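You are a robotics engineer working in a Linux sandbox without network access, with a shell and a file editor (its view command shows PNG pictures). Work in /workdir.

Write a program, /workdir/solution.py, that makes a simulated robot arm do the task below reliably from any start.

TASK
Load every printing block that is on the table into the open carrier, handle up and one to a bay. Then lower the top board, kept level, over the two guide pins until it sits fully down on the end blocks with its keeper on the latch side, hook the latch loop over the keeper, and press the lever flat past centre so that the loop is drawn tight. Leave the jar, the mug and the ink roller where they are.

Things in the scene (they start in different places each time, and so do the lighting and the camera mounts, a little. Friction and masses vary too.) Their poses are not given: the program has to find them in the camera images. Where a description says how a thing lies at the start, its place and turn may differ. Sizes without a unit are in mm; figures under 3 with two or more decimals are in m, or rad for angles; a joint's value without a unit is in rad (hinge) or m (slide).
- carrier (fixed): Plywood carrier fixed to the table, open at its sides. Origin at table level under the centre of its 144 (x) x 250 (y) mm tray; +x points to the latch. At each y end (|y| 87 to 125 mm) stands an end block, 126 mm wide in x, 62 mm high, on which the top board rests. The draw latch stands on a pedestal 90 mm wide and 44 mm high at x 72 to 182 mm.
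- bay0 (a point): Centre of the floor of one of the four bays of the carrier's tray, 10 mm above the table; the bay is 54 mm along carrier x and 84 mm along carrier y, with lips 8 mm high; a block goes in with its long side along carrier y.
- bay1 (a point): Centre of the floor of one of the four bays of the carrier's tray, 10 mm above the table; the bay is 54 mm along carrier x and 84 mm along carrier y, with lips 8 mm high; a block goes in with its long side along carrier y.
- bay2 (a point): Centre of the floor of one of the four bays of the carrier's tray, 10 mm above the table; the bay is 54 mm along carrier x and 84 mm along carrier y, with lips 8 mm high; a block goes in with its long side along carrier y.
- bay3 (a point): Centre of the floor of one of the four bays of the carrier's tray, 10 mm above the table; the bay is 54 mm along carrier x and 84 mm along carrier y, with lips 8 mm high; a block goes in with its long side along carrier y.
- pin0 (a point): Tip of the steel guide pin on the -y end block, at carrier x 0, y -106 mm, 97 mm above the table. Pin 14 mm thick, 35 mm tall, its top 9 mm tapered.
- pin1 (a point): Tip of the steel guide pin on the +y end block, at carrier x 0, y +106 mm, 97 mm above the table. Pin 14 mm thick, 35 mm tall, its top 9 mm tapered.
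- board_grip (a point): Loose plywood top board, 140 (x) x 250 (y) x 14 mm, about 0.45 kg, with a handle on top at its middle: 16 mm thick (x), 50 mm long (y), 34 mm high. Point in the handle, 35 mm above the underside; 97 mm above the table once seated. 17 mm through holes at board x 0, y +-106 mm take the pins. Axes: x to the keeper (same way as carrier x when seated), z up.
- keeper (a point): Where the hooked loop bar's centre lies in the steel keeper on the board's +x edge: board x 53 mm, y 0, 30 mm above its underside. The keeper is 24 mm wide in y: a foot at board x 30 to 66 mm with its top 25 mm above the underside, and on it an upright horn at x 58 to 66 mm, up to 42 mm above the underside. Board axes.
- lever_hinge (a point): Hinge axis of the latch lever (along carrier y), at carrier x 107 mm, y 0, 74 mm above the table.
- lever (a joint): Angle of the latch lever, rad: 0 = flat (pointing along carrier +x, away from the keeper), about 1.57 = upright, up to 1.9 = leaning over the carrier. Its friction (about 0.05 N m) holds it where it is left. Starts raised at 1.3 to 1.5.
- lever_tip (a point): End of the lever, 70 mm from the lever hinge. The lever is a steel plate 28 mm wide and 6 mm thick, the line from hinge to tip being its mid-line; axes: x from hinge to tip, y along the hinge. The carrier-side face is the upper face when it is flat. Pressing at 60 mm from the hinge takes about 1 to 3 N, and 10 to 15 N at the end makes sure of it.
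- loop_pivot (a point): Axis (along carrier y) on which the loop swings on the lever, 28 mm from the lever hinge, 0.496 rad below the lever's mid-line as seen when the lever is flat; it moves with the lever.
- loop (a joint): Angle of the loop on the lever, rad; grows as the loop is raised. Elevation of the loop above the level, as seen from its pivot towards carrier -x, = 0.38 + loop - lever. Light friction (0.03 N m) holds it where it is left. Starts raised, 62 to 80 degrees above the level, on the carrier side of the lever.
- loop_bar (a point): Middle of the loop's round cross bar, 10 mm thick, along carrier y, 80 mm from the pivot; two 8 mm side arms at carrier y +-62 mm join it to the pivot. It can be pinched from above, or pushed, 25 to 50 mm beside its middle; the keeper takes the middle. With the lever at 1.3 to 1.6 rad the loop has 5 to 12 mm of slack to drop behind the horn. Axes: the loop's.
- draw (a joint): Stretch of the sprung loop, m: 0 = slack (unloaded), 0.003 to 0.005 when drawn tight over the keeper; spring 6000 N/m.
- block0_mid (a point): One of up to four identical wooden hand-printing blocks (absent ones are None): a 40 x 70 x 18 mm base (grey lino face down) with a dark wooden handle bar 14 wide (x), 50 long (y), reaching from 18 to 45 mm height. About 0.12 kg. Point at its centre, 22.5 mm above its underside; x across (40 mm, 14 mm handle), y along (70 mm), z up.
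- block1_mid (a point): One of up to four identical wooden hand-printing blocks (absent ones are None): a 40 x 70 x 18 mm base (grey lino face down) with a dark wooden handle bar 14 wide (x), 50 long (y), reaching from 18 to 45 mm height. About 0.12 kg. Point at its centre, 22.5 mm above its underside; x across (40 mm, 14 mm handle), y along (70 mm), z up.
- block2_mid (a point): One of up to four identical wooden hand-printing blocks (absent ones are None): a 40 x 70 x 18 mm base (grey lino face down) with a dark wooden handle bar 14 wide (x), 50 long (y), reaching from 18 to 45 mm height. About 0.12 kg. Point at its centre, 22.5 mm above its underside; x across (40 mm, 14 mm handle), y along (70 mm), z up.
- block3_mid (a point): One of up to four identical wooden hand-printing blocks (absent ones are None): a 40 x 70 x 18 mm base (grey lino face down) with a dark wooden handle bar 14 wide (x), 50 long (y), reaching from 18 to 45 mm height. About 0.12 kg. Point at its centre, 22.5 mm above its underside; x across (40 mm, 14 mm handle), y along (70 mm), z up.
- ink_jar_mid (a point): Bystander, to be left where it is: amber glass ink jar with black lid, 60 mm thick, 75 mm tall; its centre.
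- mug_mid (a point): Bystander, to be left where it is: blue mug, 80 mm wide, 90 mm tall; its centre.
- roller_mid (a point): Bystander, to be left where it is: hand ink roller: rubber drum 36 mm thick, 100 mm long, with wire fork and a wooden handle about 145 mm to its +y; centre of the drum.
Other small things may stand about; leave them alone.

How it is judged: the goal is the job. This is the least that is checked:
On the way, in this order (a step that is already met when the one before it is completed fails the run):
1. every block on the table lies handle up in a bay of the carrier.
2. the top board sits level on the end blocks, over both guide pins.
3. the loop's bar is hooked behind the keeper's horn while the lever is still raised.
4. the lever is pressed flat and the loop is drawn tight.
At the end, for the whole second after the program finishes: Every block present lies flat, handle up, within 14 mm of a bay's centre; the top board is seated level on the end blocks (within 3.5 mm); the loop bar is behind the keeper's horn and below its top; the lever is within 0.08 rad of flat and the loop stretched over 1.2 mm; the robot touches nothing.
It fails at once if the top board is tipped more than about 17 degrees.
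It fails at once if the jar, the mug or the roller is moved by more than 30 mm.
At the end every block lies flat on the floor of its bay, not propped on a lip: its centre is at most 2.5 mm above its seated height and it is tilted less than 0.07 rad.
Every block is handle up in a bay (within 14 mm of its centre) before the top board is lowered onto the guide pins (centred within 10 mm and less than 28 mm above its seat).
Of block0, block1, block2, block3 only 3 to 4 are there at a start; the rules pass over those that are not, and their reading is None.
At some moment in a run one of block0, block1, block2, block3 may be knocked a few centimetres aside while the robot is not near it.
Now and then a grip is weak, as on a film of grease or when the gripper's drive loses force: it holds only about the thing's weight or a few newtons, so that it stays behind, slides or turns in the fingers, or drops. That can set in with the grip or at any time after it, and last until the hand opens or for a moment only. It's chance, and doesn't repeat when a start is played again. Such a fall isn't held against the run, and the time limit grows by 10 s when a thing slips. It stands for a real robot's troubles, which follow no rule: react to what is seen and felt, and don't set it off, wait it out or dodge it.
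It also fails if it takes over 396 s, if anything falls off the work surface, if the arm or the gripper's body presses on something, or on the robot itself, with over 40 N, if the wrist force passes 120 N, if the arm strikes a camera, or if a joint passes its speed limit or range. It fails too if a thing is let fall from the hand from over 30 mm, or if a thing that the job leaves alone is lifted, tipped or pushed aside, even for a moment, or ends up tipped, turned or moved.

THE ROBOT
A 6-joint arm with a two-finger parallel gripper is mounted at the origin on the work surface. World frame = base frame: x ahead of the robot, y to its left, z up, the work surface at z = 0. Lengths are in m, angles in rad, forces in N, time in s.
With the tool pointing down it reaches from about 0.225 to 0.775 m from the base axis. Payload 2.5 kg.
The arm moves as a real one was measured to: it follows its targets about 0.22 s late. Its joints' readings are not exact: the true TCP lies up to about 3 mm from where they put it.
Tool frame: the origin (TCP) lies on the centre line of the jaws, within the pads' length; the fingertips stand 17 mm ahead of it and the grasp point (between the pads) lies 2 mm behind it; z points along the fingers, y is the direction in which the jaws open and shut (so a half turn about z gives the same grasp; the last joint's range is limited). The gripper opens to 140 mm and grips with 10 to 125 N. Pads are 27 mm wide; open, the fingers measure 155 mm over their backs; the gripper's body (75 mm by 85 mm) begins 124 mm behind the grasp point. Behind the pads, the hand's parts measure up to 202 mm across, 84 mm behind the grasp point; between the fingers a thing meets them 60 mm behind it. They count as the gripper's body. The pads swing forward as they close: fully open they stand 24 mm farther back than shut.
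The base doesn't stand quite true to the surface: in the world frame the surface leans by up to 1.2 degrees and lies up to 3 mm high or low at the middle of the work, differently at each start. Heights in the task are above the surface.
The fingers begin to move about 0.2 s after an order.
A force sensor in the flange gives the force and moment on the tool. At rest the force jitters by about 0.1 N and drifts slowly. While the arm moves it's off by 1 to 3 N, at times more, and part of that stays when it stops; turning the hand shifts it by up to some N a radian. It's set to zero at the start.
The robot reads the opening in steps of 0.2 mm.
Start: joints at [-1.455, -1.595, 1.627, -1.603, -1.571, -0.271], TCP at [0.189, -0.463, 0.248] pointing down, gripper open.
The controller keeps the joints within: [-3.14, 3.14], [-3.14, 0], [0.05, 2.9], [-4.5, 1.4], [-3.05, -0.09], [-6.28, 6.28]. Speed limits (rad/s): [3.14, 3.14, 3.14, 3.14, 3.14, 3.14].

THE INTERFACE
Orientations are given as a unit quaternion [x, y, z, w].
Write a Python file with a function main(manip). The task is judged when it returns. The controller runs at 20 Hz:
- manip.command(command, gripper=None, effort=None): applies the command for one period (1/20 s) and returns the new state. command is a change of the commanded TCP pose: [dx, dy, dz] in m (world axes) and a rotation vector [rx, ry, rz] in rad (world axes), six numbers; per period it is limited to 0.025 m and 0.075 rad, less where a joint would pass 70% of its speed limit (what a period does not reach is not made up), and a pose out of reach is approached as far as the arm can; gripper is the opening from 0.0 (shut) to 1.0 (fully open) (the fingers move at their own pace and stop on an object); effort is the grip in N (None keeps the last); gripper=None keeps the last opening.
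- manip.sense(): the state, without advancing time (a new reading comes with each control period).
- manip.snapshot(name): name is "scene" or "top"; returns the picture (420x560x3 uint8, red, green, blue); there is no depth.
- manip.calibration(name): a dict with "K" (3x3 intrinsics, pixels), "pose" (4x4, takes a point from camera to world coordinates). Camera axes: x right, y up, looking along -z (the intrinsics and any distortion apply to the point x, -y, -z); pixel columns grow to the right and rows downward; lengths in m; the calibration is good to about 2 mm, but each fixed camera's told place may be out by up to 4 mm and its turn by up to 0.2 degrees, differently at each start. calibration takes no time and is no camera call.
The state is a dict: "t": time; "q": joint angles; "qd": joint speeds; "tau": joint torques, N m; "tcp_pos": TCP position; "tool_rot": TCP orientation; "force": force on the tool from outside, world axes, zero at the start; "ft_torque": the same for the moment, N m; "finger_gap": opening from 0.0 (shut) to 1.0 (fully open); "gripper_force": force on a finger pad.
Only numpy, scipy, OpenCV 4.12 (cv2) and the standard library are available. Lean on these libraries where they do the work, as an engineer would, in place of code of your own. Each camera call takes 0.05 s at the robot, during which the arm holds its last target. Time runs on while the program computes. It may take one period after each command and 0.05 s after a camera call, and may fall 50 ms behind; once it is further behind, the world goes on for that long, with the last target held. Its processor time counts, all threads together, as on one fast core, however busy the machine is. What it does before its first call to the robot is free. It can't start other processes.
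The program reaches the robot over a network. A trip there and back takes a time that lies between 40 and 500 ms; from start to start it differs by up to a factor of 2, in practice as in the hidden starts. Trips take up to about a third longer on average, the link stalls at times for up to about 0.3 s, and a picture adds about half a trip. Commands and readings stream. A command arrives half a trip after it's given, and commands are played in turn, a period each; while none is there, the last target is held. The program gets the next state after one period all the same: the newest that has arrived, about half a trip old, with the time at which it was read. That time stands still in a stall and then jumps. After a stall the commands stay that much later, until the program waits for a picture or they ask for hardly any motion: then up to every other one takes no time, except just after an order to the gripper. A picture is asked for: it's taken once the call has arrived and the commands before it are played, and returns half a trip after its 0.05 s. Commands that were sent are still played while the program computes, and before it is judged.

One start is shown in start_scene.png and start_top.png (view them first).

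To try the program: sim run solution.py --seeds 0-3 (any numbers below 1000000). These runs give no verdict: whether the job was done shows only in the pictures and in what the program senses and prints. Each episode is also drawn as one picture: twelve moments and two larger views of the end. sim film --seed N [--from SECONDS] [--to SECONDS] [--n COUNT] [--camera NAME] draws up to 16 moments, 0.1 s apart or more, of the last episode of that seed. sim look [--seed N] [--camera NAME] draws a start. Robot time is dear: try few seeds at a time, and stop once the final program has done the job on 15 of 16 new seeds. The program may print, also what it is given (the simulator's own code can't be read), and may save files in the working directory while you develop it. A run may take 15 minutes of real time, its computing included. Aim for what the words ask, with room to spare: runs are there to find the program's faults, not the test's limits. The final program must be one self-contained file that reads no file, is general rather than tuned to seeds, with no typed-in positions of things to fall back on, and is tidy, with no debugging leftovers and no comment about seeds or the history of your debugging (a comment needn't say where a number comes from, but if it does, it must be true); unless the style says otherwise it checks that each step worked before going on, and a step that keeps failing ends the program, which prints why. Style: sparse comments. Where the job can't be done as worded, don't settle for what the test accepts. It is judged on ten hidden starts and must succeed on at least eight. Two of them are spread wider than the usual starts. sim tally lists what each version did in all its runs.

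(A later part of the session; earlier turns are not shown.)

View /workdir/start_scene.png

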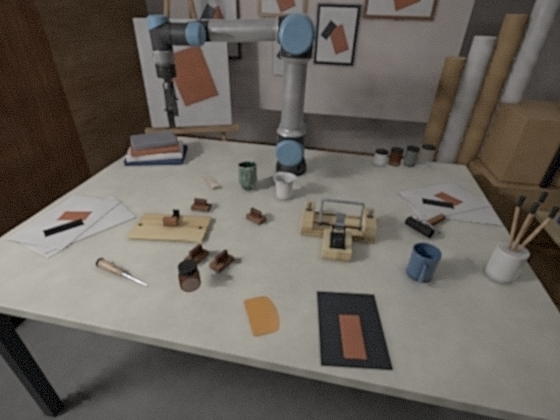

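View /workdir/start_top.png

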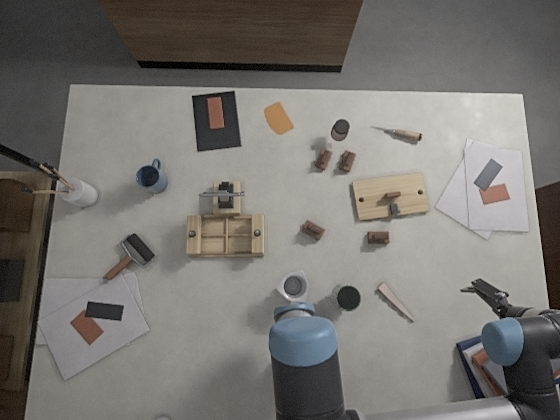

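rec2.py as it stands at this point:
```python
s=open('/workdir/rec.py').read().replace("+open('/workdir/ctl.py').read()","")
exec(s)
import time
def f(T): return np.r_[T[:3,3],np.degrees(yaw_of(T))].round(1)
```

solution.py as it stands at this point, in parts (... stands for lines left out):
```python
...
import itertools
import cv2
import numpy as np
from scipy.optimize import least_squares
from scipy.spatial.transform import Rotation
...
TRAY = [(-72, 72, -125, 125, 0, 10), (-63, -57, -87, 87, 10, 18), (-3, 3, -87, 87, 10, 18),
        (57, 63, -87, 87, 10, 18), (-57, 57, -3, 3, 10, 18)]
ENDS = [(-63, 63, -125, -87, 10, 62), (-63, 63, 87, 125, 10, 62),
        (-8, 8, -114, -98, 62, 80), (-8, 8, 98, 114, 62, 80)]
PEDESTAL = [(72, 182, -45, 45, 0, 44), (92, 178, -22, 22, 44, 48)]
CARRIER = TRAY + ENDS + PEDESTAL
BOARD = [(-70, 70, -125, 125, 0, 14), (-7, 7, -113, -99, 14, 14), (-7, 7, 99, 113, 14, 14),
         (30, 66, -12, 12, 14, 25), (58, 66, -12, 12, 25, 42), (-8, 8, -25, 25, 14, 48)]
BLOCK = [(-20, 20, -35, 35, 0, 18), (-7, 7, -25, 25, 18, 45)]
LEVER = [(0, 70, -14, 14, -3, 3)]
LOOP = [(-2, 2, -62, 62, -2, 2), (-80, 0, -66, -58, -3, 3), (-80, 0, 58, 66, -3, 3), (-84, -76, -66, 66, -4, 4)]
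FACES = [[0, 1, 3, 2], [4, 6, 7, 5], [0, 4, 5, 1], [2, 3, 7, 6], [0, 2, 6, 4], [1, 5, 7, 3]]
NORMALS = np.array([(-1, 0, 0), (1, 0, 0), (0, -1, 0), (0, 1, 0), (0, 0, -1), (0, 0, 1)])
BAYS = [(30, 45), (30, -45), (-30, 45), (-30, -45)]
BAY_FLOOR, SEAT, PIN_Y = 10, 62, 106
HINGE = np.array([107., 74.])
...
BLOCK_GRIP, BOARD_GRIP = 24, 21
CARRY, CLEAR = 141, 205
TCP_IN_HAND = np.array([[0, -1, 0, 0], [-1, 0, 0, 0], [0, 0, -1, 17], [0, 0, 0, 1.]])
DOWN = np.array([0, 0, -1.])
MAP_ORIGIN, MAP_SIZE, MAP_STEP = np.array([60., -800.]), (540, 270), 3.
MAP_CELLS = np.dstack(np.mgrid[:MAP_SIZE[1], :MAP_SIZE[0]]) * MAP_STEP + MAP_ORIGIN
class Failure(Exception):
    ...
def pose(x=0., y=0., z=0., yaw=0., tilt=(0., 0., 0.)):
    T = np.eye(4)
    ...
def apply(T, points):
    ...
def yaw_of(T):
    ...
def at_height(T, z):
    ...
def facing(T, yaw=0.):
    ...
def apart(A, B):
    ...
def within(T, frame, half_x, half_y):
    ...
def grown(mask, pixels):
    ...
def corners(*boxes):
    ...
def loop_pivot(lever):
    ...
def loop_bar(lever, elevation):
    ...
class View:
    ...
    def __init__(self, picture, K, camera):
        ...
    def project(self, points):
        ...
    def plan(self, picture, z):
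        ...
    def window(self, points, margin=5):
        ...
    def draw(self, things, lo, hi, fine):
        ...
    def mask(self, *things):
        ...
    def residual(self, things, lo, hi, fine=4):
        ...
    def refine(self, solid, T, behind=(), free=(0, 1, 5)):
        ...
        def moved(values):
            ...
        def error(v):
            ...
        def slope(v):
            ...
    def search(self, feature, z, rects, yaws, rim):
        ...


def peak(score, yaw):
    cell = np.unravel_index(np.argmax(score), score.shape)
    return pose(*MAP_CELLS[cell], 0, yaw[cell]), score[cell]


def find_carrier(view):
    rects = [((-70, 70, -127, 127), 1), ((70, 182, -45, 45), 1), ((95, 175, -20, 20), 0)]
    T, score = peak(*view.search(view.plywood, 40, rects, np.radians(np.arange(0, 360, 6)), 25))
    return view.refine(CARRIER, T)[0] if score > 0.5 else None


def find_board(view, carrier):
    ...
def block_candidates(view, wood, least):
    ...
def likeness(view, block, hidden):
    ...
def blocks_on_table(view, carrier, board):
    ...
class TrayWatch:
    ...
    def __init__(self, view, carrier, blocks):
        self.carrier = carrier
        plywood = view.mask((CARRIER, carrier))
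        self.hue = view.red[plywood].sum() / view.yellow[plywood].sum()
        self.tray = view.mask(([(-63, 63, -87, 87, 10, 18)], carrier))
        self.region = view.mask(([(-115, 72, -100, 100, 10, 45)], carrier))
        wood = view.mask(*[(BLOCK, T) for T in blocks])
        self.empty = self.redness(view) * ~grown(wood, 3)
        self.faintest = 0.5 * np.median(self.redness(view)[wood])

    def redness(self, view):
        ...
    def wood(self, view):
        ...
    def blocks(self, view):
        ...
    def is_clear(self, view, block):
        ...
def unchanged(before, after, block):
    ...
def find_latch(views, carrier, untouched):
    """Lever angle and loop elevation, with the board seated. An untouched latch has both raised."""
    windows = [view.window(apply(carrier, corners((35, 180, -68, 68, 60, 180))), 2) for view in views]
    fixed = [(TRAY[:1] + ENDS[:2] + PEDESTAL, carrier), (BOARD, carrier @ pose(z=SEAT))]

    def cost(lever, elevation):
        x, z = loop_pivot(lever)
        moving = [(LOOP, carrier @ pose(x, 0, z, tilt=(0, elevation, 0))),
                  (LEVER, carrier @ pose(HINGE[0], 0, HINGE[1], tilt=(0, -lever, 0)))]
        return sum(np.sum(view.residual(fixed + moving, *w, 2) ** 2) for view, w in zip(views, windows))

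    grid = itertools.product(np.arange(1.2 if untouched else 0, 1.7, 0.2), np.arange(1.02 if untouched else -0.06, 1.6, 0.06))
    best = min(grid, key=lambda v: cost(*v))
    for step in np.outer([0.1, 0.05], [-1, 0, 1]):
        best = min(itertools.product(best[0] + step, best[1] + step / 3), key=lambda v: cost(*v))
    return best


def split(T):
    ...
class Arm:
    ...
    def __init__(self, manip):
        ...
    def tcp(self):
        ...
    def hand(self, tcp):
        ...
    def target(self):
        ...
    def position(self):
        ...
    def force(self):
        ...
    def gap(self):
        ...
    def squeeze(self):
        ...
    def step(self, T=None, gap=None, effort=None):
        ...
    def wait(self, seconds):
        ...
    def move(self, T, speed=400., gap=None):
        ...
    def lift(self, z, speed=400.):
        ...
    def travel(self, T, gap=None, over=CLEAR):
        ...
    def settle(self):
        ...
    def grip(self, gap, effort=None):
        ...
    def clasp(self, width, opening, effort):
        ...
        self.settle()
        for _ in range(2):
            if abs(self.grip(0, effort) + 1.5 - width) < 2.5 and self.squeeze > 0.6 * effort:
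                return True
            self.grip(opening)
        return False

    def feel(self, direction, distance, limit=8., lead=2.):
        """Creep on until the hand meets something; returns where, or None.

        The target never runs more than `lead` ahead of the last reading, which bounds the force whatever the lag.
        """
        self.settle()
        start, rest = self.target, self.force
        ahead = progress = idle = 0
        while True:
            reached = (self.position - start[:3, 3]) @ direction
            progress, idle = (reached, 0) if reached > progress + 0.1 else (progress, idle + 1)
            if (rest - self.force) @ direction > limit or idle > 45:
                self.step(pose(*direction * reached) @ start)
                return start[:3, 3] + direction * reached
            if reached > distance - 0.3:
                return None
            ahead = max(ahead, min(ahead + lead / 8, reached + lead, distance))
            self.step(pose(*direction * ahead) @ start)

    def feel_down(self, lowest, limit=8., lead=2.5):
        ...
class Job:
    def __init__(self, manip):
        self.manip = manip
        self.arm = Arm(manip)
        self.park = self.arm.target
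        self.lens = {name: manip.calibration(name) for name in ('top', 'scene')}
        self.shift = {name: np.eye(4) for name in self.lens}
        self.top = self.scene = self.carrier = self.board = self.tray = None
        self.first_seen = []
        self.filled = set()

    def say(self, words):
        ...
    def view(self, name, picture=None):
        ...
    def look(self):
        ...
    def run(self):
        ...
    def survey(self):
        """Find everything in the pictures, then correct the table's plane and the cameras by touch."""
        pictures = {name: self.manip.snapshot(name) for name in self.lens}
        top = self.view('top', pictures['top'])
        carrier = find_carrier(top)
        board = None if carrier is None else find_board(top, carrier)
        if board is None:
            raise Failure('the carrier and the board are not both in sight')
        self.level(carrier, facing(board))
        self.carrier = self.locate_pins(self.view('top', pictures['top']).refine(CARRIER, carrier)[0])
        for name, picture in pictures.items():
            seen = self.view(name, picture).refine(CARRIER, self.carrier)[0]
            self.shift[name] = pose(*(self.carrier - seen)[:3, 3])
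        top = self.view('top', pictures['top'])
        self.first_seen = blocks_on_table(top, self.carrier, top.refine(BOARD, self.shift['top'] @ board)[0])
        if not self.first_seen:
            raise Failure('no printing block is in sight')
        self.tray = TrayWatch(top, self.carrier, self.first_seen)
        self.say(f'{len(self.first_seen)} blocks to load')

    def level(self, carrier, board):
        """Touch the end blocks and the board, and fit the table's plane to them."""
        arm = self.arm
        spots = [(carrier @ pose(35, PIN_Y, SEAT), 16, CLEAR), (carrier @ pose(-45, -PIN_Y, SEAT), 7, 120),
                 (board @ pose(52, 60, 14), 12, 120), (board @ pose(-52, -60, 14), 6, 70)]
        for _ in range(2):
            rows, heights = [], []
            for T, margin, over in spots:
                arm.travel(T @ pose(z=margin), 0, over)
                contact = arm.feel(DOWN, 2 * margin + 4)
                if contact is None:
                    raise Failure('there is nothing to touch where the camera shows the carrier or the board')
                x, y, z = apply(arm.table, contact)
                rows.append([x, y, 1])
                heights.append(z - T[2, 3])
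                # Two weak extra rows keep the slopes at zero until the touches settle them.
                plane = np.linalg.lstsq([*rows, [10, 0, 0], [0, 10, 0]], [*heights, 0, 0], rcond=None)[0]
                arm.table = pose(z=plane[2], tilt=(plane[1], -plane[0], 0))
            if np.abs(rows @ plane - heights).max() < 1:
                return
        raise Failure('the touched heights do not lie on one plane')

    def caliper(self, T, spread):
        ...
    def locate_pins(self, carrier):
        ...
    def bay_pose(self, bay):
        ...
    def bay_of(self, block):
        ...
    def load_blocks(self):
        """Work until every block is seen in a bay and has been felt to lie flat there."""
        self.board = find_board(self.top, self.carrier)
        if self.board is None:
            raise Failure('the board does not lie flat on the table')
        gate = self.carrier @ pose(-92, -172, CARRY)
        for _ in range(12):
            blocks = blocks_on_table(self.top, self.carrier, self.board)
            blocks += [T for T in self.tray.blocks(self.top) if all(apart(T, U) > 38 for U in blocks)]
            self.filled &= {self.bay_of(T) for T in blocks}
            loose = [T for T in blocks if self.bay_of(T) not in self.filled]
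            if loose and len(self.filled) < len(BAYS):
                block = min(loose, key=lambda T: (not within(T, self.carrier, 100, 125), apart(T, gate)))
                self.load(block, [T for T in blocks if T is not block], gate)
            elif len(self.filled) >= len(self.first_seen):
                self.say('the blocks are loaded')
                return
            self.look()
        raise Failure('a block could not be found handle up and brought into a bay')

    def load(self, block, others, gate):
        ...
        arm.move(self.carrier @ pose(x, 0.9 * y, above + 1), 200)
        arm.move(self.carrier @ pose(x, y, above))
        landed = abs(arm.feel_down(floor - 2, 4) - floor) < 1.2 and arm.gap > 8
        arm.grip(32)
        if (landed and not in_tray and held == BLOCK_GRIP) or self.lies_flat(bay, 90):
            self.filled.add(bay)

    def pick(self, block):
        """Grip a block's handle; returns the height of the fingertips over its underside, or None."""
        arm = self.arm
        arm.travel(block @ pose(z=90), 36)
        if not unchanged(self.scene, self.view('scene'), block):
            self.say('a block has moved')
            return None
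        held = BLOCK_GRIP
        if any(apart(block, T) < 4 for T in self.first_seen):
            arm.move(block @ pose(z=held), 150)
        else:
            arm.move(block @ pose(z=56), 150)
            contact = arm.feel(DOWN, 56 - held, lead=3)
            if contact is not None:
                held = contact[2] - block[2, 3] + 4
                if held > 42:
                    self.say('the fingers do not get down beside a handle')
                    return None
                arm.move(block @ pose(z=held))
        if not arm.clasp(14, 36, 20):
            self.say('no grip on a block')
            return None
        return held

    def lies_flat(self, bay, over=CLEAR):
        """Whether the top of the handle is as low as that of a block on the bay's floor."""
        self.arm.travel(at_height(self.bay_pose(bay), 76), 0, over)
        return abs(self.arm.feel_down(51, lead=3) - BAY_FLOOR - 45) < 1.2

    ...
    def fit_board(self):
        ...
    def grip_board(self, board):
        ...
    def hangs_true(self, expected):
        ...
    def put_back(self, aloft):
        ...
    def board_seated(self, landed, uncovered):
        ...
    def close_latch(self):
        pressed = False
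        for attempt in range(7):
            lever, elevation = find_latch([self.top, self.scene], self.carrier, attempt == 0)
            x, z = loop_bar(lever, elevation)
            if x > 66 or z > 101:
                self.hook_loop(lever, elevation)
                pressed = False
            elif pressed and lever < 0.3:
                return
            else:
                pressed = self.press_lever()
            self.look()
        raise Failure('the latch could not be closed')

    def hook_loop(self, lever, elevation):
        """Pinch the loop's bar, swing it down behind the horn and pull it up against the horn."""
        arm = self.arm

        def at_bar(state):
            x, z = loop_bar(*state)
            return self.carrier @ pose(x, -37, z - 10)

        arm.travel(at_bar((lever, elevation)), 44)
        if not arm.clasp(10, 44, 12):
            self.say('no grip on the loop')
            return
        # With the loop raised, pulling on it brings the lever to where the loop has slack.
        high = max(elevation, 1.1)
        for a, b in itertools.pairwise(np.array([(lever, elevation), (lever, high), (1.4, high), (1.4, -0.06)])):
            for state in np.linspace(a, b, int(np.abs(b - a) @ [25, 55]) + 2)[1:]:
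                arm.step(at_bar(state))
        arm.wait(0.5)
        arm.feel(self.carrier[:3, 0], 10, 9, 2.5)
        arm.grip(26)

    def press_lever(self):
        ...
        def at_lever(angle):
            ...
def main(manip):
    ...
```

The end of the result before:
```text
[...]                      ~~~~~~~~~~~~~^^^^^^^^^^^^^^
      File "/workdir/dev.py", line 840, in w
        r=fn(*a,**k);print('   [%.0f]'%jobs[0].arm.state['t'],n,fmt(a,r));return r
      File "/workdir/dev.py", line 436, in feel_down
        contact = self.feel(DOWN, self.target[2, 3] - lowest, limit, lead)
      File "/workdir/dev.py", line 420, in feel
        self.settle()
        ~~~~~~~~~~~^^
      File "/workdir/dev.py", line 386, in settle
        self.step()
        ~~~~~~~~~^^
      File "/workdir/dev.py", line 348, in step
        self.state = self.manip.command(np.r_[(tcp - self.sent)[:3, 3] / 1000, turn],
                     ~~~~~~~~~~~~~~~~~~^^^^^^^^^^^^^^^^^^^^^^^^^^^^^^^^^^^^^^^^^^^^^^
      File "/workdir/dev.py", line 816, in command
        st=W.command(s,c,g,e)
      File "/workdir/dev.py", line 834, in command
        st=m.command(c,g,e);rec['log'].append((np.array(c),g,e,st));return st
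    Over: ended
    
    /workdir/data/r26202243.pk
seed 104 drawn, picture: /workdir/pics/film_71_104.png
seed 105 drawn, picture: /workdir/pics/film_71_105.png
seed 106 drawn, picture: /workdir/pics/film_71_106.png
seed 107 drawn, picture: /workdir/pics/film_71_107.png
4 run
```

```bash
cd /workdir; python3 -c "
from rec2 import *
r=load(26501582);C=r['carrier'];n=len(r['pics'])
sheet([crop(r,k,apply(C,[-90,-30,20]),36,6) for k in (5,6,n-2,n-1)],4);print(f(C))"; sim film --seed 106 --from 77.3 --to 79 --n 12 --camera scene
```

View /workdir/pics/z.png

```text
[481.  274.8   0.   -0.7]
picture: /workdir/pics/part_0_106.png
```

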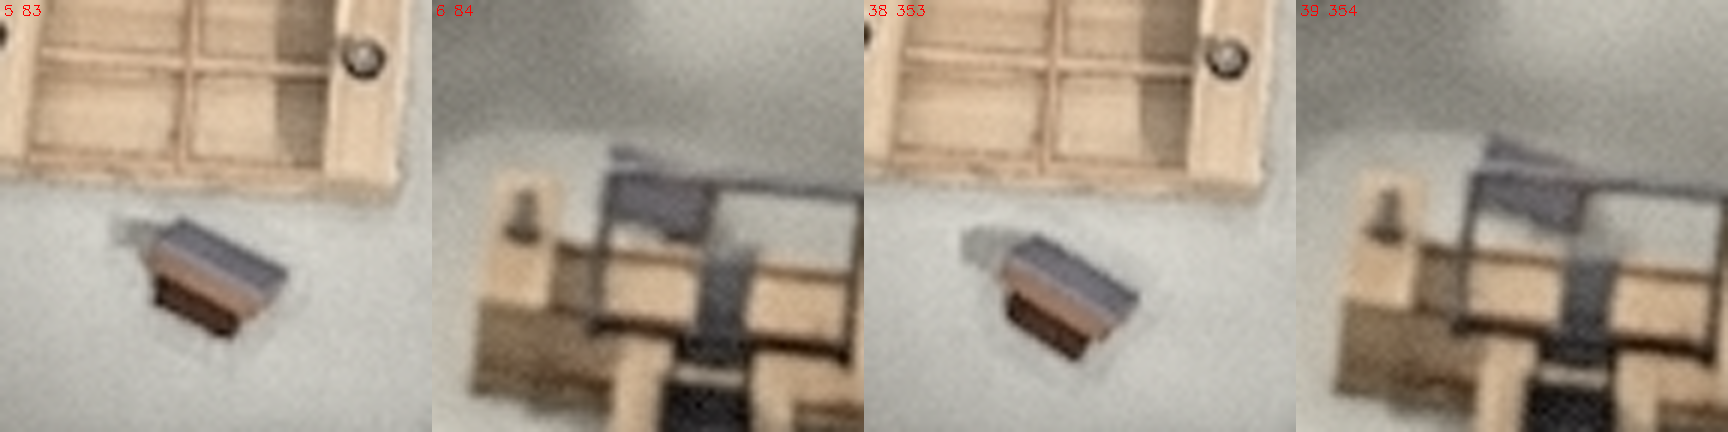

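```bash
cd /workdir; python3 - <<'E'
s=open('ctl.py').read()
a=s.index("        gate = self.carrier @ pose(-92");b=s.index("    def pick(self")
s=s[:a]+'''        gate = self.carrier @ pose(-105, -175, CARRY)
        most = setbacks = 0
        while setbacks < 6:
            blocks = blocks_on_table(self.top, self.carrier, self.board)
            blocks += [T for T in self.tray.blocks(self.top) if all(apart(T, U) > 38 for U in blocks)]
            self.filled &= {self.bay_of(T) for T in blocks}
            loose = [T for T in blocks if self.bay_of(T) not in self.filled]
            if loose and len(self.filled) < len(BAYS):
                block = min(loose, key=lambda T: (not within(T, self.carrier, 100, 125), apart(T, gate)))
                self.load(block, [T for T in blocks if T is not block], gate)
            elif len(self.filled) >= len(self.first_seen):
                self.say('the blocks are loaded')
                return
            setbacks = 0 if len(self.filled) > most else setbacks + 1
            most = max(most, len(self.filled))
            self.look()
        raise Failure('a block could not be found handle up and brought into a bay')

    def load(self, block, others, gate):
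        arm = self.arm
        bay = self.bay_of(block)
        if bay and self.lies_flat(bay):
            self.filled.add(bay)
            return
        free = [bay for bay in BAYS if not any(within(T, self.bay_pose(bay), 45, 76) for T in others)
                and (within(block, self.bay_pose(bay), 40, 60) or self.tray.is_clear(self.top, self.bay_pose(bay)))]
        if not free:
            raise Failure('a fallen block bars the last free bay')
        held = self.pick(block)
        if held is None:
            return
        in_tray = within(block, self.carrier, 72, 87)
        bay = min(free, key=lambda b: apart(block, self.bay_pose(b))) if in_tray else free[0]
        # In by the open side: a block that falls on an end block tumbles over.
        route = [] if in_tray else [gate, self.carrier @ pose(-105, -35, CARRY)]
        x, y, _ = apply(np.linalg.inv(self.carrier), block[:3, 3])
        if x > 72 and y > -125:
            arm.lift(CLEAR + 20)
            route.insert(0, at_height(gate, CLEAR + 20))
        arm.lift(CARRY)
        for T in *route, self.carrier @ pose(bay[0], 0.9 * bay[1], 110):
            arm.move(T, 300)
            if arm.gap < 8:
                self.say('a block fell from the hand')
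                return
        if (self.place(bay, held) and not in_tray and held == BLOCK_GRIP) or self.lies_flat(bay, 76):
            self.filled.add(bay)

    def place(self, bay, held):
        """Lower the block into a bay and let go; returns whether it met the floor at the right height."""
        arm = self.arm
        floor = BAY_FLOOR + held
        # By feel from here on: should the block drop, the fingers shut over its handle.
        arm.move(self.carrier @ pose(*bay, floor + 31), 200)
        landed = (arm.feel(DOWN, 21, 8, 3.5) is None
                  and abs(arm.feel_down(floor - 2, 4, 3) - floor) < 1.2 and arm.gap > 8)
        if arm.gap > 8:
            arm.grip(32)
        return landed

'''+s[b:]
s=s.replace("contact = arm.feel(DOWN, 2 * margin + 4)","contact = arm.feel(DOWN, 2 * margin + 4, lead=2.5)")
open('ctl.py','w').write(s)
s=open('vis.py').read()
s=s.replace("(-115, 72, -100, 100, 10, 45)","(-105, 72, -100, 100, 10, 45)")
open('vis.py','w').write(s)
E
cat > inj2.py <<'E'

def inject(W,jobs):
    S={'at':None,'k':0,'off':-99,'nb':0,'nl':0,'np':0}
    mode=lambda:{487:0,414:1,493:2,480:3}[min((487,414,493,480),key=lambda x:abs(x-S['x']))]
    _fc=find_carrier
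    def fc(v):
        C=_fc(v);S['x']=C[0,3];return C
    globals()['find_carrier']=fc
    _clasp=Arm.clasp
    def clasp(s,w,o,e):
        r=_clasp(s,w,o,e)
        if r and w==16:
            S['nb']+=1
            if S['nb']==1 and mode()==0:S['at']=S['k']+60
            if S['nb']==1 and mode()==3:s.grip(30);s.move(s.target@pose(z=13));s.grip(0,60);s.sent=s.sent;S['shift']=1
        if r and w==10:
            S['nl']+=1
            if S['nl']==1 and mode()==1:S['at']=S['k']+40
        return r
    Arm.clasp=clasp
    _pl=Job.place
    def pl(s,b,h):
        S['np']+=1
        if S['np']==1 and mode() in(0,3):S['at']=S['k']+(1 if mode()==0 else 6)
        if S['np']==2 and mode()==1:
            return _pl(s,(b[0]-12,b[1]+3),h) and False
        if S['np']==2 and mode()==2:
            return _pl(s,(b[0],b[1]+12),h) and False
        return _pl(s,b,h)
    Job.place=pl
    _fd=Arm.feel_down
    def fd(s,lo,limit=8.,lead=2.5):
        if limit==18 and mode()==1:S['at']=S['k']+20
        return _fd(s,lo,limit,lead)
    Arm.feel_down=fd
    _h=Job.hook_loop
    def h(s,*a):
        if mode()==2 and not S.get('h'):S['h']=1;print('   pressing unhooked');s.press_lever();return
        _h(s,*a)
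    Job.hook_loop=h
    class X(W):
        def command(s,c,g=None,e=None):
            S['k']+=1
            if S['k']==S['at']:
                g=.2;S['off']=S['k'];print('   DROP at',apply(np.linalg.inv(jobs[0].carrier),jobs[0].arm.target[:3,3]).round(),'v',round(np.linalg.norm(c[:3])*2e4))
            if S['k']==S['off']+7:g=0
            st=W.command(s,c,g,e)
            if 8<S['k']-S['off']<26: st=dict(st,finger_gap=0.,gripper_force=0.)
            return st
    return X
E
cat vis.py ctl.py > solution.py; cat solution.py inj2.py wrap.py > dev.py;  sim run dev.py --seeds 104-107 | grep -v 'blocks \[\]\|blocks_on'
```

```text
seed 104: stopped at 416.01 s: out of time (416.01 s, 9.12 s of it while the program computed)
  peaks (forces smoothed over 0.04 s; joint_speed as a share of its limit): {'wrist_N': 60.91, 'joint_speed': 0.53}
  printed:
     59.1 s: 4 blocks to load
       [96] feel_down 34.1 gap 13.0
       [101] blocks [[28.1, 43.2, -0.0]]
       [122] feel_down 41.9 gap 13.0
       [130] feel_down 58.7 gap 0.0
       [133] blocks [[17.4, -40.6, -0.0], [30.6, 46.7, -0.0]]
       [146] feel_down 58.8 gap 0.0
    162.0 s: no grip on a block
       [165] blocks [[17.4, -40.6, -0.0], [30.6, 46.7, -0.0]]
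       [178] feel_down 58.9 gap 0.0
    194.2 s: no grip on a block
       [198] blocks [[17.4, -40.6, -0.0], [30.6, 46.7, -0.0]]
       [210] feel_down 58.8 gap 0.0
    226.2 s: no grip on a block
       [230] blocks [[17.4, -40.6, -0.0], [27.6, 46.2, -0.0]]
       [242] feel_down 58.9 gap 0.0
    258.9 s: no grip on a block
       [262] blocks [[17.4, -40.6, -0.0], [30.6, 46.7, -0.0]]
       [275] feel_down 58.8 gap 0.0
       [302] feel_down 32.0 gap 13.2
       [311] feel_down 54.9 gap 0.0
       [314] blocks [[28.1, 43.2, -0.0], [30.2, -44.6, -0.0]]
       [337] feel_down 34.0 gap 13.0
       [341] blocks [[-32.1, 39.5, -0.0], [31.0, 43.7, -0.0], [29.7, -41.6, -0.0]]
       [366] feel_down 33.9 gap 13.0
       [370] blocks [[-29.6, 43.0, -0.0], [-31.0, -42.3, 0.1], [31.0, 43.7, -0.0], [30.2, -44.6, -0.0]]
    370.4 s: the blocks are loaded
       [389] blocks [[-29.6, 43.0, -0.0], [-31.4, -39.4, 0.1], [30.6, 46.7, -0.0], [27.2, -45.1, -0.0]]
       hang [-0.774  4.768 -4.163  0.    -0.014 -0.002  0.   ]
       DROP at [  0.   0. 127.] v 0
       [404] feel_down 109.9 gap 0.0
    Traceback (most recent call last):
      File "/workdir/dev.py", line 889, in main
        try:_main(W())
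            ~~~~~^^^^^
      File "/workdir/dev.py", line 803, in main
        job.run()
        ~~~~~~~^^
      File "/workdir/dev.py", line 470, in run
        if self.fit_board():
           ~~~~~~~~~~~~~~^^
      File "/workdir/dev.py", line 694, in fit_board
        return self.board_seated(landed, uncovered)
               ~~~~~~~~~~~~~~~~~^^^^^^^^^^^^^^^^^^^
      File "/workdir/dev.py", line 742, in board_seated
        heights.append(self.arm.feel_down(SEAT + 10, lead=3))
                       ~~~~~~~~~~~~~~~~~~^^^^^^^^^^^^^^^^^^^
      File "/workdir/dev.py", line 839, in fd
        return _fd(s,lo,limit,lead)
      File "/workdir/dev.py", line 876, in w
        r=fn(*a,**k);print('   [%.0f]'%jobs[0].arm.state['t'],n,fmt(a,r));return r
      File "/workdir/dev.py", line 436, in feel_down
        contact = self.feel(DOWN, self.target[2, 3] - lowest, limit, lead)
      File "/workdir/dev.py", line 432, in feel
        self.step(pose(*direction * ahead) @ start)
        ~~~~~~~~~^^^^^^^^^^^^^^^^^^^^^^^^^^^^^^^^^^
      File "/workdir/dev.py", line 348, in step
        self.state = self.manip.command(np.r_[(tcp - self.sent)[:3, 3] / 1000, turn],
                     ~~~~~~~~~~~~~~~~~~^^^^^^^^^^^^^^^^^^^^^^^^^^^^^^^^^^^^^^^^^^^^^^
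      File "/workdir/dev.py", line 852, in command
        st=W.command(s,c,g,e)
      File "/workdir/dev.py", line 870, in command
        st=m.command(c,g,e);rec['log'].append((np.array(c),g,e,st));return st
    Over: ended
    
    /workdir/data/r27142312.pk
seed 105: ran (251.12 s, 8.32 s of it while the program computed)
  peaks (forces smoothed over 0.04 s; joint_speed as a share of its limit): {'wrist_N': 45.12, 'joint_speed': 0.47}
  printed:
     50.0 s: 4 blocks to load
       DROP at [ 30.  40. 110.] v 34
       [76] feel_down 54.9 gap 0.0
       [80] blocks [[31.3, 39.8, 0.1]]
       [105] feel_down 33.9 gap 13.0
       [108] blocks [[31.3, 42.8, 0.1], [27.7, -47.2, -0.1]]
       [127] feel_down 34.1 gap 13.0
       [132] blocks [[-28.7, 40.1, -0.1], [34.3, 39.8, 0.1], [27.7, -47.2, -0.1]]
       [152] feel_down 34.0 gap 13.0
       [156] blocks [[-28.7, 43.1, -0.1], [31.3, 45.8, 0.1], [30.7, -47.2, -0.1], [-29.3, -46.9, 0.1]]
    155.9 s: the blocks are loaded
       DROP at [  87. -533.  141.] v 0
       [173] blocks [[-28.7, 43.1, 0.1], [34.3, 42.8, 0.1], [30.7, -47.2, -0.1], [-29.3, -46.9, -0.1]]
       hang [ 0.001  0.127  0.062  0.    -0.011  0.     0.   ]
    174.1 s: the board has slipped
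       [177] blocks [[-28.7, 43.1, -0.1], [34.3, 42.8, 0.1], [30.7, -47.2, -0.1], [-29.3, -46.9, 0.1]]
    177.1 s: the blocks are loaded
       [192] blocks [[-28.7, 43.1, -0.1], [31.3, 42.8, 0.1], [30.7, -47.2, -0.1], [-29.3, -46.9, 0.1]]
       hang [ 0.03   4.967  1.159 -0.    -0.018  0.     0.   ]
       [208] feel_down 83.2 gap 13.5
    212.0 s: the board is seated
       [212] find_latch [  1.4     1.183  94.09  170.072]
       [232] find_latch [ 1.     0.043 51.594 90.988]
       [244] feel_down 76.8 gap 0.0
       [248] find_latch [-0.15   0.41  55.988 89.033]
    247.9 s: the latch is closed
    /workdir/data/r26925041.pk
seed 106: ran (299.29 s, 8.47 s of it while the program computed)
  peaks (forces smoothed over 0.04 s; joint_speed as a share of its limit): {'wrist_N': 51.5, 'joint_speed': 0.5}
  printed:
     58.9 s: 4 blocks to load
       DROP at [30. 44. 79.] v 147
       [89] feel_down 54.8 gap 0.0
       [93] blocks [[25.5, 41.5, 0.1]]
       [114] feel_down 34.1 gap 13.0
       [119] blocks [[25.5, 41.5, 0.1], [26.6, -48.5, -0.1]]
       [141] feel_down 34.1 gap 13.0
       [146] blocks [[-31.6, 43.8, -0.1], [25.5, 41.5, -0.1], [29.6, -48.5, 0.1]]
       [178] feel_down 33.7 gap 13.0
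       [183] blocks [[-31.6, 43.8, -0.1], [-30.5, -46.2, 0.0], [28.5, 41.5, 0.1], [29.5, -45.5, 0.0]]
    183.0 s: the blocks are loaded
       [203] blocks [[-31.6, 43.8, -0.1], [-30.5, -46.2, 0.0], [28.5, 41.5, 0.1], [29.5, -45.5, 0.0]]
       hang [-0.056  4.638 -9.975 -0.     0.007  0.     0.   ]
    204.9 s: the board has slipped
       [213] feel_down 33.0 gap 12.6
       [215] blocks [[-31.6, 43.8, -0.1], [-30.5, -46.2, 0.0], [28.5, 41.5, -0.1], [29.6, -48.5, 0.0]]
    215.4 s: the blocks are loaded
       [230] blocks [[-30.5, -46.2, 0.0], [28.5, 41.5, -0.1], [-31.6, 43.8, -0.1], [29.5, -45.5, 0.1]]
       hang [-0.044  3.59   2.015 -0.    -0.001 -0.     0.   ]
       [251] feel_down 83.1 gap 13.5
    255.3 s: the board is seated
       [255] find_latch [  1.5     1.15   89.355 170.643]
       [278] find_latch [ 0.95   0.077 52.399 92.407]
       [292] feel_down 76.8 gap 0.0
       [295] find_latch [-0.1    0.42  57.125 90.903]
    295.4 s: the latch is closed
    /workdir/data/r26950785.pk
seed 107: ran (276.41 s, 7.87 s of it while the program computed)
  peaks (forces smoothed over 0.04 s; joint_speed as a share of its limit): {'wrist_N': 97.5, 'joint_speed': 0.49}
  printed:
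     51.9 s: 4 blocks to load
       [76] feel_down 34.2 gap 13.0
       [80] blocks [[32.2, 41.2, -0.1]]
       [98] feel_down 41.9 gap 13.0
       [105] feel_down 59.0 gap 0.0
       [108] blocks [[32.0, 44.2, -0.1], [32.9, -39.9, -0.1]]
       [118] feel_down 59.1 gap 0.0
       [138] feel_down 33.8 gap 13.0
       [145] feel_down 54.9 gap 0.0
       [148] blocks [[32.0, 44.2, -0.1], [32.9, -39.9, -0.1]]
       [167] feel_down 34.2 gap 13.0
       [172] blocks [[-27.9, 41.4, -0.1], [32.0, 44.2, -0.1], [33.0, -42.9, -0.1]]
       [198] feel_down 33.9 gap 13.0
       [202] blocks [[-28.0, 44.4, -0.1], [32.0, 44.2, -0.1], [-30.0, -42.7, -0.1], [33.0, -42.9, -0.1]]
    202.1 s: the blocks are loaded
       [219] blocks [[-28.0, 44.4, -0.1], [32.0, 44.2, -0.1], [-30.0, -42.7, -0.1], [35.9, -39.7, 0.2]]
       hang [-0.189  4.131 -2.386  0.    -0.004 -0.     0.   ]
       [238] feel_down 83.3 gap 13.5
    241.8 s: the board is seated
       [242] find_latch [  1.35    1.347 107.615 173.109]
       pressing unhooked
       [254] feel_down 76.8 gap 0.0
       [257] find_latch [ 0.    -0.077 51.861 54.547]
       [270] feel_down 76.9 gap 0.0
       [273] find_latch [ 0.    -0.11  52.109 51.892]
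    273.4 s: the latch is closed
    /workdir/data/r26933726.pk
seed 104 drawn, picture: /workdir/pics/film_75_104.png
seed 105 drawn, picture: /workdir/pics/film_75_105.png
seed 106 drawn, picture: /workdir/pics/film_75_106.png
seed 107 drawn, picture: /workdir/pics/film_75_107.png
4 run
```

```bash
cd /workdir; python3 -c "
from rec2 import *
r=load(27142312);trace(r,156.5,162,6)
r=load(26933726);C=r['carrier'];n=len(r['pics'])
F=[(np.linalg.norm(l[3]['force']),l[3]['t']) for l in r['log']];t=max(F)[1];print(max(F));trace(r,t-1,t+.5,3)
sheet([crop(r,k,apply(C,[100,0,70]),42,5) for k in range(n-4,n)],4)"
```

View /workdir/pics/z.png

```text
156.50 [ 17.34 -40.58  41.67] [ 0.07 -1.4   0.23] [-0.02 -0.02  0.03] 36.0 0.0
156.79 [ 17.35 -40.59  40.64] [-0.49 -1.47  0.25] [-0.01 -0.02  0.02] 36.0 0.0
157.12 [ 17.33 -40.59  39.12] [-0.5  -1.07  0.06] [-0.01 -0.02  0.02] 36.0 0.0
157.41 [ 17.34 -40.59  38.2 ] [-0.17 -1.24  0.1 ] [-0.   -0.02  0.02] 36.0 0.0
157.68 [ 17.33 -40.59  36.97] [-0.34 -1.56  0.05] [-0.01 -0.02  0.03] 36.0 0.0
157.98 [ 17.34 -40.59  35.79] [-0.65 -1.32  0.66] [-0.   -0.01  0.03] 36.0 0.0
158.31 [ 17.34 -40.59  34.67] [ 0.05 -1.57  0.18] [-0.01 -0.01  0.02] 36.0 0.0
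158.60 [ 17.33 -40.59  34.07] [-0.4  -0.91 -0.07] [-0.01 -0.02  0.01] 36.0 0.0
158.88 [ 17.34 -40.59  34.02] [-0.15 -1.09  0.1 ] [-0.01 -0.02  0.02] 36.0 0.0
159.17 [ 17.53 -40.51  34.16] [ 1.67 -1.33  4.22] [ 0.02 -0.41  0.01] 31.0 18.1
159.52 [ 17.68 -40.52  34.29] [ 1.16 -1.5   2.94] [-0.03 -0.4   0.02] 31.0 17.9
159.79 [ 17.68 -40.52  34.29] [ 0.86 -1.36  2.64] [-0.04 -0.4   0.03] 31.0 17.9
160.11 [ 17.36 -40.59  34.05] [-0.48 -1.14 -0.01] [-0.01 -0.01  0.02] 36.0 0.0
160.42 [ 17.34 -40.59  34.01] [-0.31 -0.92  0.09] [-0.02 -0.02  0.01] 36.0 0.0
160.71 [ 17.33 -40.59  34.01] [-0.31 -1.3   0.04] [-0.01 -0.02  0.02] 36.0 0.0
161.00 [ 17.74 -40.52  34.31] [ 1.49 -1.55  2.04] [-0.05 -0.59  0.02] 30.7 18.0
161.31 [ 17.75 -40.53  34.31] [ 1.35 -1.37  2.25] [-0.04 -0.59  0.02] 30.7 18.0
161.60 [ 17.75 -40.53  34.31] [ 1.62 -1.45  2.47] [-0.03 -0.59  0.02] 30.7 18.0
161.89 [ 17.38 -40.59  34.06] [-0.62 -1.23 -0.27] [-0.02 -0.01  0.02] 36.0 0.0
(np.float64(97.12189486580837), 248.6333)
247.68 [108.91   0.58 139.09] [-15.78  -5.05  73.89] [-1.78  4.35 -0.02] -0.0 28.1
247.84 [113.37   0.56 139.56] [-12.03  -6.02  80.16] [-1.76  2.9  -0.01] -0.0 29.4
247.97 [116.89   0.56 139.87] [-7.59 -5.72 82.78] [-1.78  1.28 -0.04] -0.0 31.0
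248.14 [121.27   0.52 139.84] [-3.54 -5.28 87.2 ] [-1.7  -0.53 -0.03] -0.0 31.3
248.32 [126.13   0.48 139.53] [ 2.46 -5.33 91.44] [-1.6  -2.74 -0.02] 0.0 30.2
248.48 [130.27   0.42 139.  ] [ 8.02 -5.34 93.78] [-1.5  -4.75 -0.05] 0.0 28.9
248.54 [131.78   0.4  138.74] [ 9.96 -5.49 94.4 ] [-1.46 -5.51 -0.05] 0.0 28.4
248.78 [129.01  -0.12 125.77] [-0.89  0.07 -1.9 ] [0.03 0.05 0.02] 0.0 0.0
248.92 [131.43  -0.02 122.46] [-0.35 -0.1   0.77] [0.05 0.   0.03] 0.0 0.0
249.06 [133.99   0.   120.61] [-1.3  -0.17 -0.15] [ 0.02 -0.03  0.04] 0.0 0.0
```

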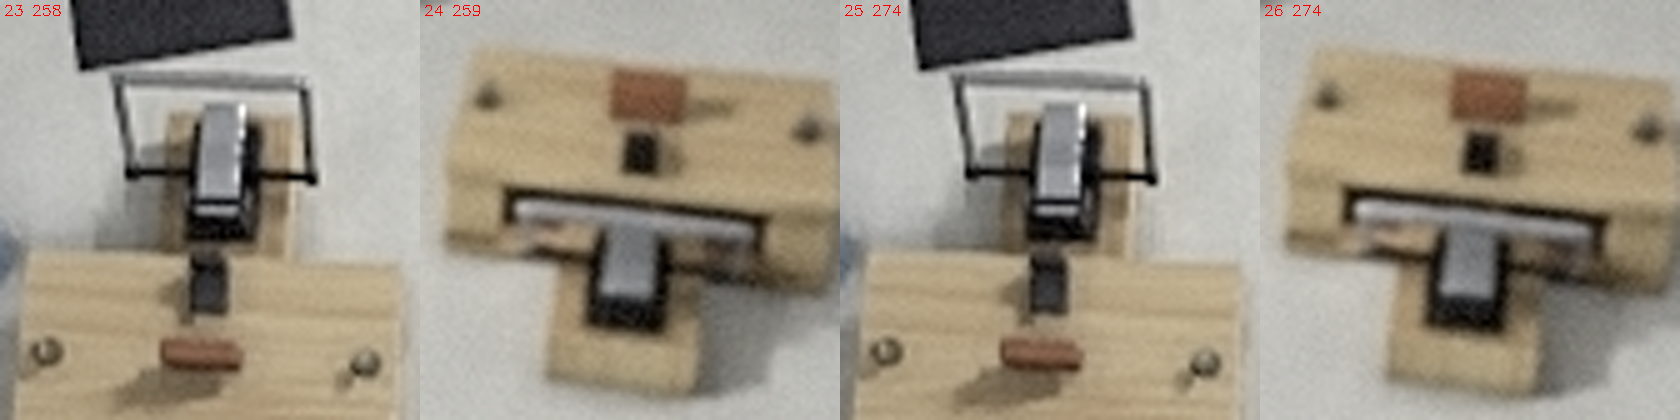

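```bash
cd /workdir; python3 - <<'E'
s=open('vis.py').read()
a=s.index("    grid = itertools.product(np.arange(1.2");b=s.index("    for step in np.outer")
s=s[:a]+'''    ranges = ((1.2, 1.7), (1.02, 1.6)) if untouched else ((0, 1.7), (-0.06, 2.8))
    grid = itertools.product(np.arange(*ranges[0], 0.2), np.arange(*ranges[1], 0.06))
    best = min((v for v in grid if loop_bar(*v)[1] > 84), key=lambda v: cost(*v))
'''+s[b:]
open('vis.py','w').write(s)
s=open('ctl.py').read()
a=s.index("    def clasp(");b=s.index("    def feel(self")
s=s[:a]+'''    def clasp(self, width, opening, effort, slack=2.5):
        """Close on something of a known width, afresh if the grip is weak. Leaves the hand open if it fails."""
        self.settle()
        for _ in range(2):
            excess = self.grip(0, effort) + 1.5 - width
            firm = self.squeeze > 0.6 * effort
            if firm and -2.5 < excess < slack:
                return True
            self.grip(opening)
            if firm:
                break
        return False

'''+s[b:]
s=s.replace('''                arm.move(block @ pose(z=held))
        if not arm.clasp(14, 36, 20):
            self.say('no grip on a block')
            return None
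        return held
''','''        # The base of a propped block stands higher and may stop a finger.
        for held in held, held + 7:
            arm.move(block @ pose(z=held))
            if arm.clasp(14, 36, 20, slack=6):
                return held
        self.say('no grip on a block')
        return None
''')
s=s.replace('''        if bay and self.lies_flat(bay):
            self.filled.add(bay)
            return
''','''        if bay and bay not in self.propped and self.lies_flat(bay):
            self.filled.add(bay)
            return
''').replace('''        in_tray = within(block''','''        self.propped.discard(bay)
        in_tray = within(block''').replace("self.filled = set()","self.filled, self.propped = set(), set()")
s=s.replace('''        return abs(self.arm.feel_down(51, lead=3) - BAY_FLOOR - 45) < 1.2
''','''        excess = self.arm.feel_down(51, lead=3) - BAY_FLOOR - 45
        if excess >= 1.2:
            self.propped.add(bay)
        return abs(excess) < 1.2
''')
s=s.replace("if x > 66 or z > 101:","if not (40 < x < 66 and z < 101):").replace("high = max(elevation, 1.1)","high = np.clip(elevation, 1.1, 1.4)")
open('ctl.py','w').write(s)
s=open('inj2.py').read()
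s=s.replace("def clasp(s,w,o,e):\n        r=_clasp(s,w,o,e)","def clasp(s,w,o,e,**k):\n        r=_clasp(s,w,o,e,**k)\n        if not r:print('   clasp failed',w)")
s=s.replace("if S['np']==2 and mode()==2:","if S['np']==2 and mode()==9:").replace("if S['nb']==1 and mode()==0:S['at']=S['k']+60","if S['nb']==1 and mode()==0:s.grip(30);s.move(s.target@pose(0,10));s.grip(0,60)")
s=s.replace("if S['np']==1 and mode() in(0,3):S['at']=S['k']+(1 if mode()==0 else 6)","if S['np']==1 and mode()==3:return _pl(s,(b[0]+11,b[1]-13),h) and False")
s=s.replace("if S['nb']==1 and mode()==3:s.grip(30);s.move(s.target@pose(z=13));s.grip(0,60);s.sent=s.sent;S['shift']=1","if S['nb']==1 and mode()==3:S['at']=S['k']+185")
open('inj2.py','w').write(s)
E
cat vis.py ctl.py > solution.py; cat solution.py inj2.py wrap.py > dev.py;  sim run dev.py --seeds 104-107 | grep -v 'blocks \[\|blocks_on'
```

```text
seed 104: ran (379.23 s, 9.39 s of it while the program computed)
  peaks (forces smoothed over 0.04 s; joint_speed as a share of its limit): {'wrist_N': 60.76, 'joint_speed': 0.55}
  printed:
     59.1 s: 4 blocks to load
     84.8 s: a block fell from the hand
       [119] feel_down 38.8 gap 12.6
       [128] feel_down 54.9 gap 0.0
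       [153] feel_down 41.9 gap 13.0
       [160] feel_down 58.7 gap 0.0
       clasp failed 14
       [196] feel_down 39.0 gap 13.0
       [205] feel_down 54.9 gap 0.0
       [230] feel_down 34.0 gap 13.0
       [259] feel_down 33.9 gap 13.0
    263.3 s: the blocks are loaded
       hang [-0.744  4.585 -1.198  0.    -0.015 -0.002  0.   ]
       DROP at [ -0.  -0. 126.] v 8
       [295] feel_down 109.9 gap 0.0
       [316] feel_down 76.0 gap 0.0
       [329] feel_down 75.9 gap 0.0
    333.2 s: the board is seated
       [333] find_latch [  1.3     1.26  101.962 170.331]
       DROP at [ 60. -37. 133.] v 29
       [357] find_latch [ 1.     0.    51.518 87.522]
       [371] feel_down 76.8 gap 0.0
       [375] find_latch [-0.15   0.393 55.467 87.806]
    374.9 s: the latch is closed
    /workdir/data/r27689351.pk
seed 105: ran (284.43 s, 8.9 s of it while the program computed)
  peaks (forces smoothed over 0.04 s; joint_speed as a share of its limit): {'wrist_N': 46.18, 'joint_speed': 0.48}
  printed:
     50.1 s: 4 blocks to load
       [74] feel_down 34.2 gap 13.0
       [104] feel_down 34.1 gap 13.0
       [127] feel_down 32.0 gap 13.0
       [134] feel_down 54.9 gap 0.0
       [156] feel_down 41.8 gap 12.4
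       [163] feel_down 54.9 gap 0.0
    166.0 s: the blocks are loaded
       hang [-0.015 -2.508  0.181  0.    -0.019  0.     0.   ]
       [194] feel_down 117.8 gap 13.5
    194.3 s: the board does not go over the pins
       [210] feel_down 21.1 gap 13.5
    213.2 s: the blocks are loaded
       hang [ 0.022  3.635  0.013  0.    -0.014  0.     0.   ]
       [242] feel_down 83.2 gap 13.5
    246.5 s: the board is seated
       [247] find_latch [  1.4     1.2    95.329 170.566]
       [265] find_latch [ 1.05   0.043 50.887 92.196]
       [278] feel_down 76.8 gap 0.0
       [281] find_latch [-0.1    0.393 56.282 88.944]
    281.0 s: the latch is closed
    /workdir/data/r27582348.pk
seed 106: ran (335.48 s, 8.53 s of it while the program computed)
  peaks (forces smoothed over 0.04 s; joint_speed as a share of its limit): {'wrist_N': 49.25, 'joint_speed': 0.51}
  printed:
     58.8 s: 4 blocks to load
       [84] feel_down 42.1 gap 13.0
       [91] feel_down 61.9 gap -0.0
       [125] feel_down 34.1 gap 13.2
       [134] feel_down 54.8 gap 0.0
       [159] feel_down 34.1 gap 13.0
       [186] feel_down 34.0 gap 13.0
       [224] feel_down 33.7 gap 13.0
    228.1 s: the blocks are loaded
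       hang [-0.054  4.487  1.608  0.     0.001  0.     0.   ]
       DROP at [ -0.  -0. 141.] v 0
       [274] feel_down 75.9 gap 0.0
       [288] feel_down 75.9 gap 0.0
    291.7 s: the board is seated
       [292] find_latch [  1.4     1.26   99.852 172.17 ]
       [313] find_latch [ 0.85   0.103 53.691 91.958]
       [327] feel_down 76.9 gap 0.0
       [331] find_latch [-0.05   0.42  57.882 92.081]
    331.1 s: the latch is closed
    /workdir/data/r27611572.pk
seed 107: ran (259.9 s, 7.98 s of it while the program computed)
  peaks (forces smoothed over 0.04 s; joint_speed as a share of its limit): {'wrist_N': 97.69, 'joint_speed': 0.49}
  printed:
     52.1 s: 4 blocks to load
       [76] feel_down 34.2 gap 13.0
       [100] feel_down 34.1 gap 13.0
       [122] feel_down 34.1 gap 13.0
       [154] feel_down 33.9 gap 13.0
    158.0 s: the blocks are loaded
       hang [-0.161  3.515 -2.145 -0.    -0.003 -0.     0.   ]
       [194] feel_down 83.2 gap 13.5
    198.1 s: the board is seated
       [198] find_latch [  1.35    1.347 107.615 173.109]
       pressing unhooked
       [210] feel_down 76.8 gap 0.0
       [214] find_latch [ -0.15    2.127 171.573 125.099]
       [240] find_latch [ 0.95   0.017 52.175 87.613]
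       [253] feel_down 76.9 gap 0.0
       [257] find_latch [-0.1    0.393 56.282 88.944]
    256.6 s: the latch is closed
    /workdir/data/r27543695.pk
seed 104 drawn, picture: /workdir/pics/film_79_104.png
seed 105 drawn, picture: /workdir/pics/film_79_105.png
seed 106 drawn, picture: /workdir/pics/film_79_106.png
seed 107 drawn, picture: /workdir/pics/film_79_107.png
4 run
```

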